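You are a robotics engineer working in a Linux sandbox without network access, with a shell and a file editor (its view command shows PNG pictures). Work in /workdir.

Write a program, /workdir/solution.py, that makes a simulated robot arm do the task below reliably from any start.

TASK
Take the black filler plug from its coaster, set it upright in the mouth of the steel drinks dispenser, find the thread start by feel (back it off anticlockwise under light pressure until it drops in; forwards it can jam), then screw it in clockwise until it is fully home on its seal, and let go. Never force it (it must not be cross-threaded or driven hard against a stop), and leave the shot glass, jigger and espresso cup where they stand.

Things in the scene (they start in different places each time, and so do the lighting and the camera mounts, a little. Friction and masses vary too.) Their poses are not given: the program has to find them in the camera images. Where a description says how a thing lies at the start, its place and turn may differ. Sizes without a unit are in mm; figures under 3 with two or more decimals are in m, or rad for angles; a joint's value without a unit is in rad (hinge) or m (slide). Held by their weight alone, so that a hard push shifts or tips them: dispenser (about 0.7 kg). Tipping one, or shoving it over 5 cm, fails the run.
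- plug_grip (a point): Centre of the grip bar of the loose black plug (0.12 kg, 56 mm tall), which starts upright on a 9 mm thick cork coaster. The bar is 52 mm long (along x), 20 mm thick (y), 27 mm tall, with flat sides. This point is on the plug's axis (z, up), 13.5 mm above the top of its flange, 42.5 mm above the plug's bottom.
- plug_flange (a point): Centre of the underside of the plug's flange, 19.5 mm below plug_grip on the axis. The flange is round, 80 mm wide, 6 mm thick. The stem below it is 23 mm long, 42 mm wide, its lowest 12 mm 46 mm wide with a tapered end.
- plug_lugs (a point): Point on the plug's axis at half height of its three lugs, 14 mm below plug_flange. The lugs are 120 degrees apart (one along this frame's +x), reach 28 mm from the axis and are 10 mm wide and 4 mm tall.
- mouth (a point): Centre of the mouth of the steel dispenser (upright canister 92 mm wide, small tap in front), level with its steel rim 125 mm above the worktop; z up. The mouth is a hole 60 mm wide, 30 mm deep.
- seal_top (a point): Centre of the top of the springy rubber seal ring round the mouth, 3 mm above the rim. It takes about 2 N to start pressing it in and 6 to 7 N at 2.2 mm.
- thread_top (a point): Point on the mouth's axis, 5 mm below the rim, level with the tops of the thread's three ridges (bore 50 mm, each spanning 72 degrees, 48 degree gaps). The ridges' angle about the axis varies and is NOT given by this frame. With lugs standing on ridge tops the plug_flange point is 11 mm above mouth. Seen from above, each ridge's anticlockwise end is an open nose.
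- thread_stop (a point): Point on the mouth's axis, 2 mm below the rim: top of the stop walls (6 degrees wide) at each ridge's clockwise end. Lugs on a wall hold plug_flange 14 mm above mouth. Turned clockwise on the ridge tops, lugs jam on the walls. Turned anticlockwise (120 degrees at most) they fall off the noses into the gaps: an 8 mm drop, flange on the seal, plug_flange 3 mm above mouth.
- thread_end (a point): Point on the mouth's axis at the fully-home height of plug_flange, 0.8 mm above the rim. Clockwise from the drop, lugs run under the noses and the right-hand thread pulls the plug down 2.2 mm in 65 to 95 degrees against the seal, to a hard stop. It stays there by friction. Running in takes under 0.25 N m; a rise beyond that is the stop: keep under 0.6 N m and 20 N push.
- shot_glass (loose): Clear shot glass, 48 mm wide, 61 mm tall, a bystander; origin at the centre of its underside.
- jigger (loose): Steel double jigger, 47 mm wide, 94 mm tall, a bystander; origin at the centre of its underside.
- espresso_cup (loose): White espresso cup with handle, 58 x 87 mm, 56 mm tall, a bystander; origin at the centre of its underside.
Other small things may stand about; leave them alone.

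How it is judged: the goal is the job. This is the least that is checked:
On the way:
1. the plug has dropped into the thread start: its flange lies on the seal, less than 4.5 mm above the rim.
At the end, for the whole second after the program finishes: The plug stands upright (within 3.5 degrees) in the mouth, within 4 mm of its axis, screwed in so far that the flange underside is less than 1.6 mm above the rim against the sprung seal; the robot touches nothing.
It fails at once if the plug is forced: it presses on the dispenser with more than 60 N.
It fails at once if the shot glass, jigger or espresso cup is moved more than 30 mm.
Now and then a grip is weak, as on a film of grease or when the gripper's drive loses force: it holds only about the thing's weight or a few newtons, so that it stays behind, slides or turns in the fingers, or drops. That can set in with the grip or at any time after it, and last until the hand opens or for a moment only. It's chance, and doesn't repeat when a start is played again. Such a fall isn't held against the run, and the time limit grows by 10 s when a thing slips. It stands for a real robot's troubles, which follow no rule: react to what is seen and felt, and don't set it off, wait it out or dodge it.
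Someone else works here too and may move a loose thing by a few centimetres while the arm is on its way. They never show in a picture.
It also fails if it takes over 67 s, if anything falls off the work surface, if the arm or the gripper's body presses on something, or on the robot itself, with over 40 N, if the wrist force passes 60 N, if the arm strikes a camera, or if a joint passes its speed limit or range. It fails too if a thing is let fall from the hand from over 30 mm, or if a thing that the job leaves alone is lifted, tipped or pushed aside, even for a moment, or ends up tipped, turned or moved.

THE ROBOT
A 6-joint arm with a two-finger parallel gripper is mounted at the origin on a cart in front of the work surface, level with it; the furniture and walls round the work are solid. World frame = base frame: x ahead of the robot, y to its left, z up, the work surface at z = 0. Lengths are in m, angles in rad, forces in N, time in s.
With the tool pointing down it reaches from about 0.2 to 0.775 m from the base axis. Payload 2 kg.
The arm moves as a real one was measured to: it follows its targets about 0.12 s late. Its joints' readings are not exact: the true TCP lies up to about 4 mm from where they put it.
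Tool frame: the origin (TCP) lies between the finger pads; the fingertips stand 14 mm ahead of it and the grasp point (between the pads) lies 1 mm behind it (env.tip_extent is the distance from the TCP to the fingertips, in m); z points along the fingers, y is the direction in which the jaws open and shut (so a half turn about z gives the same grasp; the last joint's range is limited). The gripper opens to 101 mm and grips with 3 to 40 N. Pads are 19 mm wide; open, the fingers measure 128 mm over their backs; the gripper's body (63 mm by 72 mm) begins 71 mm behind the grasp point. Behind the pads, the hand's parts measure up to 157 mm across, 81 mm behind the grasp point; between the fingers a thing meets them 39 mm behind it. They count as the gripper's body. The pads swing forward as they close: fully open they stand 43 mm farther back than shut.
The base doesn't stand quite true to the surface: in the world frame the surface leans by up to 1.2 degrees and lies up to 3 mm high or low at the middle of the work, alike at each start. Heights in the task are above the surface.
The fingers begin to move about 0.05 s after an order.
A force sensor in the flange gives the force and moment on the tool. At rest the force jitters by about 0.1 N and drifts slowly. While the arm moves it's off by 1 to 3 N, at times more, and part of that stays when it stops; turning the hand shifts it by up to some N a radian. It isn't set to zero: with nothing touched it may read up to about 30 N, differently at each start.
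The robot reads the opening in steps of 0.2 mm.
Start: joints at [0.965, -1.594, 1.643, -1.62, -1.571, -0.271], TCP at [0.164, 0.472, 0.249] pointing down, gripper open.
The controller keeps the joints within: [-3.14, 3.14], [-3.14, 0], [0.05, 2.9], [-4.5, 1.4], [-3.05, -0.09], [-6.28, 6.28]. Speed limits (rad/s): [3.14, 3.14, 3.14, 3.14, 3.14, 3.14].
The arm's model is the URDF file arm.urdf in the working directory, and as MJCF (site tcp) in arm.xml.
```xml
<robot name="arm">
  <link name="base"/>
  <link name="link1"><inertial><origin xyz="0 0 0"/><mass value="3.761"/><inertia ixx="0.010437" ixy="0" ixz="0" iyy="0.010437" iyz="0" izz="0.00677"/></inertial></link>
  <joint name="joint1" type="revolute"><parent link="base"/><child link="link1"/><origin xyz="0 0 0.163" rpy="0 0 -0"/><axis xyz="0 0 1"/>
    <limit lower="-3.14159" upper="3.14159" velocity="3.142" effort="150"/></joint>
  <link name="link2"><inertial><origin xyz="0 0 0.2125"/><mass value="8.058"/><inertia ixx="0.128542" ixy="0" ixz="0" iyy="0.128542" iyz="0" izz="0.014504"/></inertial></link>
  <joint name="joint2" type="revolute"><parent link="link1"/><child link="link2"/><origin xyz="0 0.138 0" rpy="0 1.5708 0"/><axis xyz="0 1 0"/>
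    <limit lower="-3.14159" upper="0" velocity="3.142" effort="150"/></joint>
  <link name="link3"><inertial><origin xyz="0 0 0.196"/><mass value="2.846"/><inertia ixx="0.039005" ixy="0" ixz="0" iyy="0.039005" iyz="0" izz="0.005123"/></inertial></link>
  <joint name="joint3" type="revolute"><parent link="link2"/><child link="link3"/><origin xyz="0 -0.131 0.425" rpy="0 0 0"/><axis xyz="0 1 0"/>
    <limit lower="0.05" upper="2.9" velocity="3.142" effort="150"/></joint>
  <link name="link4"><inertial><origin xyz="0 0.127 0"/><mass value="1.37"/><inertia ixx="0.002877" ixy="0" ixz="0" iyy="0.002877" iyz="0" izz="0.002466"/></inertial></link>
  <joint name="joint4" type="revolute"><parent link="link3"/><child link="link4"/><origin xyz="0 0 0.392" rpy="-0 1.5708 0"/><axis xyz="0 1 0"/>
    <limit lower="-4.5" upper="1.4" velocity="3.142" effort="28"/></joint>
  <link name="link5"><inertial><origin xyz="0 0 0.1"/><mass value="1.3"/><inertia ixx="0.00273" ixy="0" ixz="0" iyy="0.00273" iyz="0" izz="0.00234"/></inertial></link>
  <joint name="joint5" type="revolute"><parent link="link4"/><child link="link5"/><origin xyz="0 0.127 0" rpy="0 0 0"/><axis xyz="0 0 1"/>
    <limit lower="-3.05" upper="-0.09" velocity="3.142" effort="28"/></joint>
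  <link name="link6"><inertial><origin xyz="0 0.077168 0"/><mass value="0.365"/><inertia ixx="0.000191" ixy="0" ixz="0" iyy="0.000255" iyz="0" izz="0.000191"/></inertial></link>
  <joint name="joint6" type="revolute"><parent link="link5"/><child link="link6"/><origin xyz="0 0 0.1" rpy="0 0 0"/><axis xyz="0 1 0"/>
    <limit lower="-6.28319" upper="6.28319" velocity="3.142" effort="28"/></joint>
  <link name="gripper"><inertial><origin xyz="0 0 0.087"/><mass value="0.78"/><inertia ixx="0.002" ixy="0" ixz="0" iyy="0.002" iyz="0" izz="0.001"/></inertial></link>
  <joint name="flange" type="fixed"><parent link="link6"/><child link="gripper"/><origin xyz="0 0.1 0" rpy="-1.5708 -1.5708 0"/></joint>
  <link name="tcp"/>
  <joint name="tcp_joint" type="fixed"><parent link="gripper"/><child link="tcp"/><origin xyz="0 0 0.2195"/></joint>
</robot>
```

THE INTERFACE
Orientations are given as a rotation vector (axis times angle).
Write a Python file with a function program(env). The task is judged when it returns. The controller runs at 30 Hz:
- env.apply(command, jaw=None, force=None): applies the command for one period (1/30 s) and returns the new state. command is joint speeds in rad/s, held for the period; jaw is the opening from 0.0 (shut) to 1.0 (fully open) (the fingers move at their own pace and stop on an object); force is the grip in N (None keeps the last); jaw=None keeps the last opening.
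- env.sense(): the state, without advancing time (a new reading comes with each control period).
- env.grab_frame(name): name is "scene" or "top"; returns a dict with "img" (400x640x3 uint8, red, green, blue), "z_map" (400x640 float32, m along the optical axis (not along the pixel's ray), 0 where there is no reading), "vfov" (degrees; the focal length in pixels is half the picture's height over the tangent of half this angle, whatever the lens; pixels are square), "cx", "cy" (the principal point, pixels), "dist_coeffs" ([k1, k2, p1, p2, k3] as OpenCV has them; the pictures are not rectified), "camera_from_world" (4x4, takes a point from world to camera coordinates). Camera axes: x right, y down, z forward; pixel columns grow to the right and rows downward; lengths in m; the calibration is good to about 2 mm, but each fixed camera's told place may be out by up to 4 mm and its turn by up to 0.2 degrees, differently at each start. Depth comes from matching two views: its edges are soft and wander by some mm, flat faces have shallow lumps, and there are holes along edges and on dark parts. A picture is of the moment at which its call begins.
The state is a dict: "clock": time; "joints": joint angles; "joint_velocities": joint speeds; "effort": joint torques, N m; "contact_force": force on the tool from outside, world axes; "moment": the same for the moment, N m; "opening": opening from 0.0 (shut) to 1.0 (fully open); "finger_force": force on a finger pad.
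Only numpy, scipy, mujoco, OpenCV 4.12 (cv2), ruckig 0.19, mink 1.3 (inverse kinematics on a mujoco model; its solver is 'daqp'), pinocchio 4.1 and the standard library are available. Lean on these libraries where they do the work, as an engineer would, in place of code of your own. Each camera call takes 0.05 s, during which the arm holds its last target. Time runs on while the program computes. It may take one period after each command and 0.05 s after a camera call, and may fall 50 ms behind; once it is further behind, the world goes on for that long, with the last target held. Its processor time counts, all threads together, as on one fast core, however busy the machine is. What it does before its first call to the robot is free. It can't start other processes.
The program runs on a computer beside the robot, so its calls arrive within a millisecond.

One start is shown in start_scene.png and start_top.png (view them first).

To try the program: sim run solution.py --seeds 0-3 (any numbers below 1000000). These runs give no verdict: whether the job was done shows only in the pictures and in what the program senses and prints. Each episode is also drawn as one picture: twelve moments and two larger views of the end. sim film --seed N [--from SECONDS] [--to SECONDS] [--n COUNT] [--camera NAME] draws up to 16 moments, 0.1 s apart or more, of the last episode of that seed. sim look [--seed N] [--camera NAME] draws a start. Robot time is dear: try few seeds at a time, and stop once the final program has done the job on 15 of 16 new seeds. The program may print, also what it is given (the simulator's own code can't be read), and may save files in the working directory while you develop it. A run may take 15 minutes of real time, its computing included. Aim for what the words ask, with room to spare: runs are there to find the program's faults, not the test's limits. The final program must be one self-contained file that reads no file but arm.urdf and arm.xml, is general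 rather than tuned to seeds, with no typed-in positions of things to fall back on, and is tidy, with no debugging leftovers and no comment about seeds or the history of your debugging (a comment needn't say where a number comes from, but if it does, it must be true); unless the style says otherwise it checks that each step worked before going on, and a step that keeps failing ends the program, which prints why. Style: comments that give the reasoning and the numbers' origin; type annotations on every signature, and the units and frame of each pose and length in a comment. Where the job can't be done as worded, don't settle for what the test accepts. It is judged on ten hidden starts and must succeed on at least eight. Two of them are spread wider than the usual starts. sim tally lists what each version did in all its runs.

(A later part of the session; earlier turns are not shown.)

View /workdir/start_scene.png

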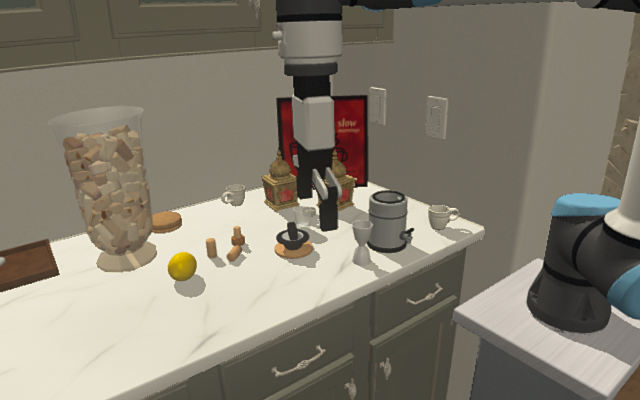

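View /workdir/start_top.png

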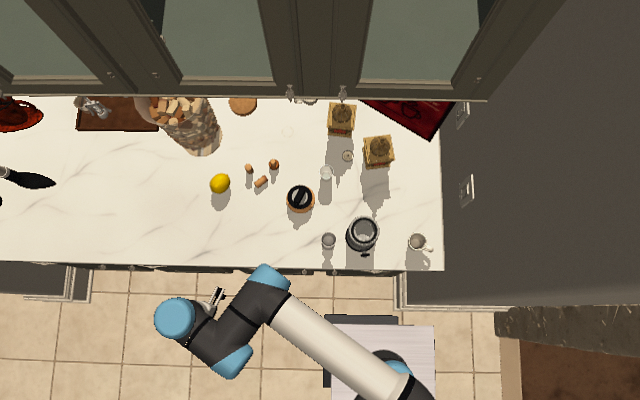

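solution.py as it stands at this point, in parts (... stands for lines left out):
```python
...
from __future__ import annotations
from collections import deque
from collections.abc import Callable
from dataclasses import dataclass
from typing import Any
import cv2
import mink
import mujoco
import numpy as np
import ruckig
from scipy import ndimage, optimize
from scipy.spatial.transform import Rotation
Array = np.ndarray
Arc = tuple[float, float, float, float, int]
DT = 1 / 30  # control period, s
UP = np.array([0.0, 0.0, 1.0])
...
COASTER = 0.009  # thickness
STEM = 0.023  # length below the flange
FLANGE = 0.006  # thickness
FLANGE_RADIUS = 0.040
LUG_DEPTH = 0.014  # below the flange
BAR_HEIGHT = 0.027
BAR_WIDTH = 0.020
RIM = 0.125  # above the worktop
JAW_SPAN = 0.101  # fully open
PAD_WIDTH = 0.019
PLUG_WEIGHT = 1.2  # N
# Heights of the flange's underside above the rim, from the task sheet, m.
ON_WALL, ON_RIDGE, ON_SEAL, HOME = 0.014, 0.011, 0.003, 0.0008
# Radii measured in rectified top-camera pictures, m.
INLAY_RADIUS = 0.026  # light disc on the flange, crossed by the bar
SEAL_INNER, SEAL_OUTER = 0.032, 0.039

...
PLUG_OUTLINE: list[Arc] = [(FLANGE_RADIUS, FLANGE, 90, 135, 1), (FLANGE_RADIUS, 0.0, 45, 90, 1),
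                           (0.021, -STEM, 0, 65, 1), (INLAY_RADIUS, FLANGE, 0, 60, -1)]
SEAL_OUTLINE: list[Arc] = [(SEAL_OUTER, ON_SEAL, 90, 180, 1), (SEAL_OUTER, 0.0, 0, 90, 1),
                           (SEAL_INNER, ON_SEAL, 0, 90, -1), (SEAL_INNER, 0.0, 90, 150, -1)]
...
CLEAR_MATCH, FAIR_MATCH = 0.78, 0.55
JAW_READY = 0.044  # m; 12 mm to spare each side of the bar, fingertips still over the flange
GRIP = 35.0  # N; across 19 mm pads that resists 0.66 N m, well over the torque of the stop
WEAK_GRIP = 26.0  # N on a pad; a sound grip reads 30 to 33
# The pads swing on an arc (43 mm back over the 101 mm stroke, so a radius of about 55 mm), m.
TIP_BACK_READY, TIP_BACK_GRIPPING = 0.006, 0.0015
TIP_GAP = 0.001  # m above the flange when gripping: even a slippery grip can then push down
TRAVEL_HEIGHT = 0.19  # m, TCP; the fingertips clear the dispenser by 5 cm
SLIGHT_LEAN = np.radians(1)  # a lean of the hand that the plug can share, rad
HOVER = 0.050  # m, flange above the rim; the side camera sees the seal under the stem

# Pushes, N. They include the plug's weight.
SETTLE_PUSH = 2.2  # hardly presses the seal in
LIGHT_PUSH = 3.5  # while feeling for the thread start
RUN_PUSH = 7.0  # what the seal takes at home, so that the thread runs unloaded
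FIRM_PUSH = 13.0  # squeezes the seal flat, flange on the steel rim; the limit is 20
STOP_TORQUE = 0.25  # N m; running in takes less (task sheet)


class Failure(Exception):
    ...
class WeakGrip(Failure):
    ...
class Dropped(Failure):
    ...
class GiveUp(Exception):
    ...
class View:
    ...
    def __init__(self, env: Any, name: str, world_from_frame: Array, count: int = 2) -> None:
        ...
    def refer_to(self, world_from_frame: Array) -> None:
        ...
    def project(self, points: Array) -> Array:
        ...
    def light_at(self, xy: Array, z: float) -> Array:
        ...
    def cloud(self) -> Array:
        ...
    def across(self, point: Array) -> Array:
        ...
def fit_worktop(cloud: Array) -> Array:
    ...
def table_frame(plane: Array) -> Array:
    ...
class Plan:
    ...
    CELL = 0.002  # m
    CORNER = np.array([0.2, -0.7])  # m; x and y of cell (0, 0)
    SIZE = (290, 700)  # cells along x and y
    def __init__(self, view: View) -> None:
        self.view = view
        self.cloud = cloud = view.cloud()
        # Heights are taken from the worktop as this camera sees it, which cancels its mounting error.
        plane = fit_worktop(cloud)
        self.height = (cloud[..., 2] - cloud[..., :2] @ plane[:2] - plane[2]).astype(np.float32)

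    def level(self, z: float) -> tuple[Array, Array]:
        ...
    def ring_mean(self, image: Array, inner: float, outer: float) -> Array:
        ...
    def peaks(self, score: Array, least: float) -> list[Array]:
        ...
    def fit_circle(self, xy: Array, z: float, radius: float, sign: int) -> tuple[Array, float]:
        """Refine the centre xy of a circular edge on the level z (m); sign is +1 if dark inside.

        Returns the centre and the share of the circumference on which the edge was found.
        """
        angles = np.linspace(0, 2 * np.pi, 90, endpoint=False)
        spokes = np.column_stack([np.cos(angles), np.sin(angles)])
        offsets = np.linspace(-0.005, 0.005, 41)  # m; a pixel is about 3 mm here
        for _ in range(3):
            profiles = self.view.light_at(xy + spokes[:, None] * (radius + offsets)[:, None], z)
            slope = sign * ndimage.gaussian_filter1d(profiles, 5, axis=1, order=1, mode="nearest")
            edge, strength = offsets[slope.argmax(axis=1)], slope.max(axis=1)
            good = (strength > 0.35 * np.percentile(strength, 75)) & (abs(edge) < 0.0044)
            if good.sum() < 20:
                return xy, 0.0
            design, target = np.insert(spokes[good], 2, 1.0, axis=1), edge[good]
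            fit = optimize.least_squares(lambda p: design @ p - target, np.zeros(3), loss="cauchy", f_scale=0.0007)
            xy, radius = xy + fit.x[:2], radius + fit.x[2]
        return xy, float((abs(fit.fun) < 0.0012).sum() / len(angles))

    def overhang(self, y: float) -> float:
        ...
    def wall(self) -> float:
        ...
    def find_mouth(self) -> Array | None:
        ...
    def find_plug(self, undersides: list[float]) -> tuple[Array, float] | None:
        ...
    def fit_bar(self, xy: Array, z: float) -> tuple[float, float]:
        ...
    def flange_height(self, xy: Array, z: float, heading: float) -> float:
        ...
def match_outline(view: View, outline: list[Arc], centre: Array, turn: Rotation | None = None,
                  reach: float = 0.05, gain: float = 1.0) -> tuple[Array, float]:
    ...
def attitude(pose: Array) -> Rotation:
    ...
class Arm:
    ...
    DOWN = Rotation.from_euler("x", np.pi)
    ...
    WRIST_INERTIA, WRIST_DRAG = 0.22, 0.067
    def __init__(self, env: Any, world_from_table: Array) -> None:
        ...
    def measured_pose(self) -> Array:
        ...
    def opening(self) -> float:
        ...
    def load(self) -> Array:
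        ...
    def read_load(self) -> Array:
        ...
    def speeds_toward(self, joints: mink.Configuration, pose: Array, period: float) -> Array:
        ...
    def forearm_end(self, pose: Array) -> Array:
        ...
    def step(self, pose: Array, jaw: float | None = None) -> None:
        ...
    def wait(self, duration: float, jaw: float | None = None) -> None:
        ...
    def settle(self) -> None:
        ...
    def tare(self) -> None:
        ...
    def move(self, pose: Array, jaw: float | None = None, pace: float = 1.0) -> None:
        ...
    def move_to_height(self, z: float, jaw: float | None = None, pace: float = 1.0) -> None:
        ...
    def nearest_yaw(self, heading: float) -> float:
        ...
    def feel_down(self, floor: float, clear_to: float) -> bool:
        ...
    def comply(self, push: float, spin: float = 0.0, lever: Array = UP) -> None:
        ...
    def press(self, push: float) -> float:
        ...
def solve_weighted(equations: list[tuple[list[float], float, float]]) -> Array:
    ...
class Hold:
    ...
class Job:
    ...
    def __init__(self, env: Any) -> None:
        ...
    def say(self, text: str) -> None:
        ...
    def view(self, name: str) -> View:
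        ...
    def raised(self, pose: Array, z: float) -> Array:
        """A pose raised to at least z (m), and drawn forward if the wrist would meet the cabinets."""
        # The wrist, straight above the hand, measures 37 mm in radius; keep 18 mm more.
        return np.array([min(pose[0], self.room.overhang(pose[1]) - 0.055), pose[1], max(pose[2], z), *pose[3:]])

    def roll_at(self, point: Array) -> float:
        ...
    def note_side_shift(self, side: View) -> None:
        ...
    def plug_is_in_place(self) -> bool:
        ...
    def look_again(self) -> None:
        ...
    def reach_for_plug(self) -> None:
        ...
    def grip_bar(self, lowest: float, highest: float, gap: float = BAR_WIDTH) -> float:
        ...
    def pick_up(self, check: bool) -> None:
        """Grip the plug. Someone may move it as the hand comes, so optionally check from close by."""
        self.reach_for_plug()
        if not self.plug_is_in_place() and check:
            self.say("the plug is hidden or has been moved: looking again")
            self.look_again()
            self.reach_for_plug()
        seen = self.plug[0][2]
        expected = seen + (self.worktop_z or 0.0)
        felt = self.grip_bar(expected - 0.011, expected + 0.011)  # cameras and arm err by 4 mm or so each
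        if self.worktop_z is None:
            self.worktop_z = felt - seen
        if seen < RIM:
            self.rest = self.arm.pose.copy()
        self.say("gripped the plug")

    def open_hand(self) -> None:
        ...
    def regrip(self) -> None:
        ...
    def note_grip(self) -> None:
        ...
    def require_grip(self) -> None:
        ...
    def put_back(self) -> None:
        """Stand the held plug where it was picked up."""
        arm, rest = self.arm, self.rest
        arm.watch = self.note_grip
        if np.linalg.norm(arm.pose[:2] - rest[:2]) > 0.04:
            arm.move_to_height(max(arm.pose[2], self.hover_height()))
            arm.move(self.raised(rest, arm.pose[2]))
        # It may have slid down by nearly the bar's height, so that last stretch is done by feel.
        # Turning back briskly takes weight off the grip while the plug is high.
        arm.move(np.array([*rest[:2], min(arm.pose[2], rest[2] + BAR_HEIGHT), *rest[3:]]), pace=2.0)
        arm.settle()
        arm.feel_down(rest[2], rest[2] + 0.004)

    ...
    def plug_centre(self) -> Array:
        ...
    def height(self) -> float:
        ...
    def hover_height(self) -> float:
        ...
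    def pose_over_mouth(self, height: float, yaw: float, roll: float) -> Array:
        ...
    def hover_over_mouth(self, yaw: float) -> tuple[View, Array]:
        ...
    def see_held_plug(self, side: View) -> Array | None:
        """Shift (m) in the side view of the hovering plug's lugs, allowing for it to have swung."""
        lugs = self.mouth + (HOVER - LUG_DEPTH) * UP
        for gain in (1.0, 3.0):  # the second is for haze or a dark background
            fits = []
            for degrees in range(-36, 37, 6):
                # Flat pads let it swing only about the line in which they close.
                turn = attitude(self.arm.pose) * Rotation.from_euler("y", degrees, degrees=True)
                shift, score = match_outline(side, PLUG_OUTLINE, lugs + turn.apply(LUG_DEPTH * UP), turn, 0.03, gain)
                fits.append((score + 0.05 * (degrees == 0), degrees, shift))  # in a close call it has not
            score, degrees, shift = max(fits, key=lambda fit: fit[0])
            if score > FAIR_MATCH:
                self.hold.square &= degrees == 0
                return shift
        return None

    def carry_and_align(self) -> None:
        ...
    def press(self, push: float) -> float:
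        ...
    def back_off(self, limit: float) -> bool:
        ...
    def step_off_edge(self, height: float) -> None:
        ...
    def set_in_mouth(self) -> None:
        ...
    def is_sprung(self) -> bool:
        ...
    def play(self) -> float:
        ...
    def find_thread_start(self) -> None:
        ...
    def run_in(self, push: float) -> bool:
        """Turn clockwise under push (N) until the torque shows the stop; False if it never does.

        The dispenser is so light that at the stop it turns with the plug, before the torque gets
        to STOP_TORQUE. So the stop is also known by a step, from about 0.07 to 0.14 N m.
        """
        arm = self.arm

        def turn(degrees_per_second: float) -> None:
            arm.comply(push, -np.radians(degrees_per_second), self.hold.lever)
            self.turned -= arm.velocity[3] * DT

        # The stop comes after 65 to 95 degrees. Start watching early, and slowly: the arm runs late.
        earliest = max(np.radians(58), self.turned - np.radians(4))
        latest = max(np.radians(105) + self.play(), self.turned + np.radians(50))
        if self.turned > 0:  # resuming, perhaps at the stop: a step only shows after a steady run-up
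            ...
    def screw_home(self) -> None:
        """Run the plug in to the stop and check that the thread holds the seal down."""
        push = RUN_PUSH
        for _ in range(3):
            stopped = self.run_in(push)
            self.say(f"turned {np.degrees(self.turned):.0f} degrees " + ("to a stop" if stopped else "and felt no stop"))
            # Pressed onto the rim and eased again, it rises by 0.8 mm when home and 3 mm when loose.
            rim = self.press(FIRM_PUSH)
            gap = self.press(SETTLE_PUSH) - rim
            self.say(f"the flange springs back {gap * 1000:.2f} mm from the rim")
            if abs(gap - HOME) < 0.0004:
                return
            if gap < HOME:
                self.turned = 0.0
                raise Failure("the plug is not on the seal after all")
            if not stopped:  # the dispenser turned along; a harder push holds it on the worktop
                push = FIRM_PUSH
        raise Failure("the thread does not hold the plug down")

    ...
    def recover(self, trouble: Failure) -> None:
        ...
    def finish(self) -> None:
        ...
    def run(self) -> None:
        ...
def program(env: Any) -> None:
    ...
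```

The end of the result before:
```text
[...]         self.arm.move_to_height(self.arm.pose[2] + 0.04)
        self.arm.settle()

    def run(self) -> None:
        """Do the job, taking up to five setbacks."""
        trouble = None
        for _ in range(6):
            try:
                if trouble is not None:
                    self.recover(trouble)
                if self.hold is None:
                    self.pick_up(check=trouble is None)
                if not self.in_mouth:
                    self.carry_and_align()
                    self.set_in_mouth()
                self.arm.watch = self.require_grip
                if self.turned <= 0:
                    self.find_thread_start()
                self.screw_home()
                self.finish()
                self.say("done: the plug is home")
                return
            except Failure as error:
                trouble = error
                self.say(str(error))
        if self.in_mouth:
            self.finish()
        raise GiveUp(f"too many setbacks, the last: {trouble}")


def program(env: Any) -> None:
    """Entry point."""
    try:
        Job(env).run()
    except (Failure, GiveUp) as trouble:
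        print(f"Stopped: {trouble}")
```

```bash
cd /workdir && python3 - <<'EOF'
s=open('solution.py').read()
def r(a,b):
    global s
    assert s.count(a)==1,a
    s=s.replace(a,b)
r('''PAD_WIDTH = 0.019
PLUG_WEIGHT = 1.2  # N
''','''PAD_WIDTH = 0.019
''')
r('''# Pushes, N. They include the plug's weight.
''','''PLUG_WEIGHT = 1.2  # N; 0.12 kg
# Pushes, N. They include the plug's weight.
''')
r('''            self.say(f"turned {np.degrees(self.turned):.0f} degrees " + ("to a stop" if stopped else "and felt no stop"))
''','''            outcome = "to a stop" if stopped else "and felt no stop"
            self.say(f"turned {np.degrees(self.turned):.0f} degrees {outcome}")
''')
r('''            design, target = np.insert(spokes[good], 2, 1.0, axis=1), edge[good]
            fit = optimize.least_squares(lambda p: design @ p - target, np.zeros(3), loss="cauchy", f_scale=0.0007)
''','''            fit = optimize.least_squares(misfit, np.zeros(3), loss="cauchy", f_scale=0.0007,
                                         args=(spokes[good], edge[good]))
''')
r('''        angles = np.linspace(0, 2 * np.pi, 90, endpoint=False)
''','''        def misfit(change: Array, directions: Array, found: Array) -> Array:
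            """Radial errors (m) left by a small change of the centre's x and y and of the radius (m)."""
            return directions @ change[:2] + change[2] - found

        angles = np.linspace(0, 2 * np.pi, 90, endpoint=False)
''')
r('''and drawn forward if the wrist would meet the cabinets''','''and drawn toward the base if the wrist would meet the cabinets''')
r('''        """Grip the plug. Someone may move it as the hand comes, so optionally check from close by."""
        self.reach_for_plug()
        if not self.plug_is_in_place() and check:
''','''        """Grip the plug. Someone may move it as the hand comes, so optionally check from close by."""
        self.reach_for_plug()
        in_place = self.plug_is_in_place()  # always look: the arm may have hidden the mouth until now
        if check and not in_place:
''')
r('''        # It may have slid down by nearly the bar's height, so that last stretch is done by feel.
        # Turning back briskly takes weight off the grip while the plug is high.
''','''        # Starting down briskly takes weight off the grip while the plug is high. It may have slid
        # down by nearly the bar's height, so that last stretch is done by feel.
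''')
r('''        for gain in (1.0, 3.0):  # the second is for haze or a dark background
''','''        # The second try is for haze or a dark background, where the first can fit the wrong edges
        # with a score of about 0.5.
        for gain, least in ((1.0, 0.62), (3.0, FAIR_MATCH)):
''')
r('''            if score > FAIR_MATCH:
                self.hold.square &=''','''            if score > least:
                self.hold.square &=''')
r('''        self.cloud = cloud = view.cloud()
        # Heights are taken from the worktop as this camera sees it, which cancels its mounting error.
        plane = fit_worktop(cloud)
        self.height = (cloud[..., 2] - cloud[..., :2] @ plane[:2] - plane[2]).astype(np.float32)
''','''        self.cloud = view.cloud()
        # Heights are taken from the worktop as this camera sees it, which cancels its mounting error.
        plane = fit_worktop(self.cloud)
        self.height = (self.cloud[..., 2] - self.cloud[..., :2] @ plane[:2] - plane[2]).astype(np.float32)
''')
r('''        def turn(degrees_per_second: float) -> None:
''','''        def turn(degrees_per_second: float) -> None:
            """One period of turning clockwise."""
''')
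open('solution.py','w').write(s)
EOF
grep -n "DEV\|seed\|lambda" solution.py; awk 'length>120{print FILENAME": "FNR}' solution.py; python3 -m pyflakes solution.py 2>&1 | head; time sim run solution.py --seeds 200-203
```

```text
276:        return min(fits, key=lambda fit: fit[0])[1:] if fits else None
793:            score, degrees, shift = max(fits, key=lambda fit: fit[0])
seed 200: ran (27.14 s, 0.62 s of it while the program computed)
  peaks (forces smoothed over 0.04 s; joint_speed as a share of its limit): {'wrist_N': 10.92, 'joint_speed': 0.82}
  printed:
      7.8 s  gripped the plug
     11.9 s  lined up with the mouth
     16.8 s  landed 10.0 mm above the rim
     19.7 s  on the seal, 1.6 mm above the rim
     23.3 s  turned 78 degrees to a stop
     24.7 s  the flange springs back 0.84 mm from the rim
     25.8 s  done: the plug is home
seed 201: ran (27.1 s, 0.55 s of it while the program computed)
  peaks (forces smoothed over 0.04 s; joint_speed as a share of its limit): {'wrist_N': 11.52, 'joint_speed': 0.82}
  printed:
      6.8 s  gripped the plug
     11.0 s  lined up with the mouth
     15.3 s  landed 11.0 mm above the rim
     19.7 s  on the seal, 2.6 mm above the rim
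     23.2 s  turned 76 degrees to a stop
     24.6 s  the flange springs back 0.86 mm from the rim
     25.8 s  done: the plug is home
seed 202: ran (33.32 s, 0.53 s of it while the program computed)
  peaks (forces smoothed over 0.04 s; joint_speed as a share of its limit): {'wrist_N': 11.64, 'joint_speed': 0.63}
  printed:
      7.8 s  gripped the plug
      8.0 s  the grip has gone weak
     13.4 s  took a fresh grip
     17.6 s  lined up with the mouth
     22.1 s  landed 10.2 mm above the rim
     26.0 s  on the seal, 1.5 mm above the rim
     29.5 s  turned 77 degrees to a stop
     30.9 s  the flange springs back 0.82 mm from the rim
     32.0 s  done: the plug is home
seed 203: ran (27.82 s, 0.57 s of it while the program computed)
  peaks (forces smoothed over 0.04 s; joint_speed as a share of its limit): {'wrist_N': 12.7, 'joint_speed': 0.63}; upsets: ['dispenser was moved 23 mm at 9.7 s']
  printed:
      7.9 s  gripped the plug
     10.2 s  the dispenser has been moved by 23 mm
     12.8 s  lined up with the mouth
     17.4 s  landed 10.9 mm above the rim
     20.6 s  on the seal, 2.1 mm above the rim
     24.1 s  turned 76 degrees to a stop
     25.4 s  the flange springs back 0.81 mm from the rim
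     26.5 s  done: the plug is home
seed 200 drawn, picture: /workdir/pics/film_137_200.png
seed 201 drawn, picture: /workdir/pics/film_137_201.png
seed 202 drawn, picture: /workdir/pics/film_137_202.png
seed 203 drawn, picture: /workdir/pics/film_137_203.png
4 run

real	1m4.096s
user	0m0.031s
sys	0m0.004s
```

View /workdir/pics/film_137_203.png

```bash
cd /workdir && sim run solution.py --seeds 204-209
```

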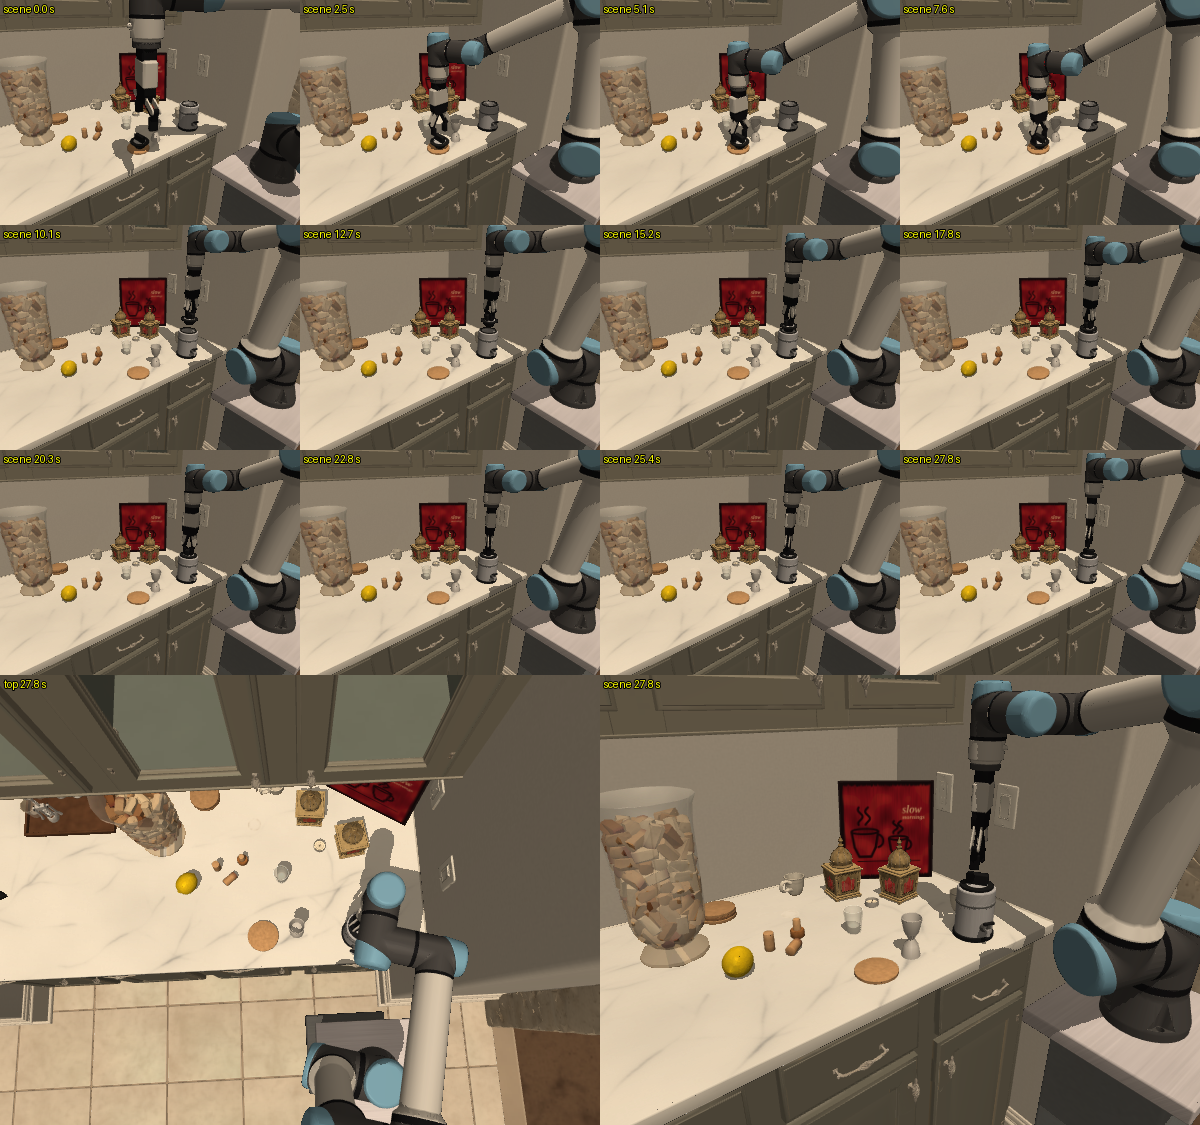

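```text
seed 204: ran (40.88 s, 0.57 s of it while the program computed)
  peaks (forces smoothed over 0.04 s; joint_speed as a share of its limit): {'wrist_N': 11.26, 'joint_speed': 0.63}
  printed:
      7.1 s  gripped the plug
     11.1 s  lined up with the mouth
     14.7 s  landed 15.8 mm above the rim
     21.1 s  took a fresh grip
     21.2 s  the grip has gone weak
     24.7 s  took a fresh grip
     25.4 s  the grip has gone weak
     29.2 s  took a fresh grip
     33.6 s  on the seal, 2.1 mm above the rim
     37.0 s  turned 75 degrees to a stop
     38.4 s  the flange springs back 0.86 mm from the rim
     39.6 s  done: the plug is home
seed 205: ran (33.67 s, 0.62 s of it while the program computed)
  peaks (forces smoothed over 0.04 s; joint_speed as a share of its limit): {'wrist_N': 11.58, 'joint_speed': 0.67}; upsets: ['dispenser was moved 21 mm at 1.6 s']
  printed:
      2.4 s  the plug is hidden or has been moved: looking again
     12.4 s  gripped the plug
     16.6 s  lined up with the mouth
     21.1 s  landed 11.2 mm above the rim
     26.3 s  on the seal, 2.6 mm above the rim
     29.8 s  turned 77 degrees to a stop
     31.2 s  the flange springs back 0.77 mm from the rim
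     32.4 s  done: the plug is home
seed 206: ran (25.87 s, 0.42 s of it while the program computed)
  peaks (forces smoothed over 0.04 s; joint_speed as a share of its limit): {'wrist_N': 11.41, 'joint_speed': 0.63}; upsets: ['dispenser was moved 22 mm at 4.0 s']
  printed:
      6.9 s  gripped the plug
      8.9 s  the dispenser has been moved by 22 mm
     11.6 s  lined up with the mouth
     17.0 s  landed 2.4 mm above the rim
     18.0 s  on the seal, 2.4 mm above the rim
     22.1 s  turned 88 degrees to a stop
     23.4 s  the flange springs back 0.76 mm from the rim
     24.6 s  done: the plug is home
seed 207: ran (69.87 s, 1.15 s of it while the program computed)
  peaks (forces smoothed over 0.04 s; joint_speed as a share of its limit): {'wrist_N': 11.12, 'joint_speed': 0.63}; upsets: ['dispenser was moved 16 mm at 2.2 s']
  printed:
      2.3 s  the plug is hidden or has been moved: looking again
     12.4 s  gripped the plug
     12.5 s  the grip has gone weak
     17.2 s  took a fresh grip
     21.2 s  lined up with the mouth
     24.9 s  landed 15.5 mm above the rim
     31.8 s  took a fresh grip
     37.5 s  the plug did not drop in a third of a turn
     48.0 s  gripped the plug
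     50.2 s  the dispenser has been moved by 7 mm
     52.7 s  lined up with the mouth
     57.4 s  landed 7.2 mm above the rim
     61.7 s  took a fresh grip
     62.9 s  on the seal, 1.2 mm above the rim
     66.0 s  turned 70 degrees to a stop
     67.4 s  the flange springs back 0.84 mm from the rim
     68.6 s  done: the plug is home
seed 208: ran (26.68 s, 0.57 s of it while the program computed)
  peaks (forces smoothed over 0.04 s; joint_speed as a share of its limit): {'wrist_N': 11.46, 'joint_speed': 0.63}
  printed:
      7.4 s  gripped the plug
     11.5 s  lined up with the mouth
     16.1 s  landed 10.8 mm above the rim
     19.2 s  on the seal, 2.3 mm above the rim
     22.9 s  turned 80 degrees to a stop
     24.2 s  the flange springs back 0.80 mm from the rim
     25.4 s  done: the plug is home
seed 209: ran (25.91 s, 0.53 s of it while the program computed)
  peaks (forces smoothed over 0.04 s; joint_speed as a share of its limit): {'wrist_N': 10.94, 'joint_speed': 0.78}
  printed:
      7.7 s  gripped the plug
     11.8 s  lined up with the mouth
     17.2 s  landed 3.0 mm above the rim
     18.1 s  on the seal, 3.0 mm above the rim
     22.1 s  turned 84 degrees to a stop
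     23.4 s  the flange springs back 0.79 mm from the rim
     24.6 s  done: the plug is home
seed 204 drawn, picture: /workdir/pics/film_143_204.png
seed 205 drawn, picture: /workdir/pics/film_143_205.png
seed 206 drawn, picture: /workdir/pics/film_143_206.png
seed 207 drawn, picture: /workdir/pics/film_143_207.png
seed 208 drawn, picture: /workdir/pics/film_143_208.png
seed 209 drawn, picture: /workdir/pics/film_143_209.png
6 run
```

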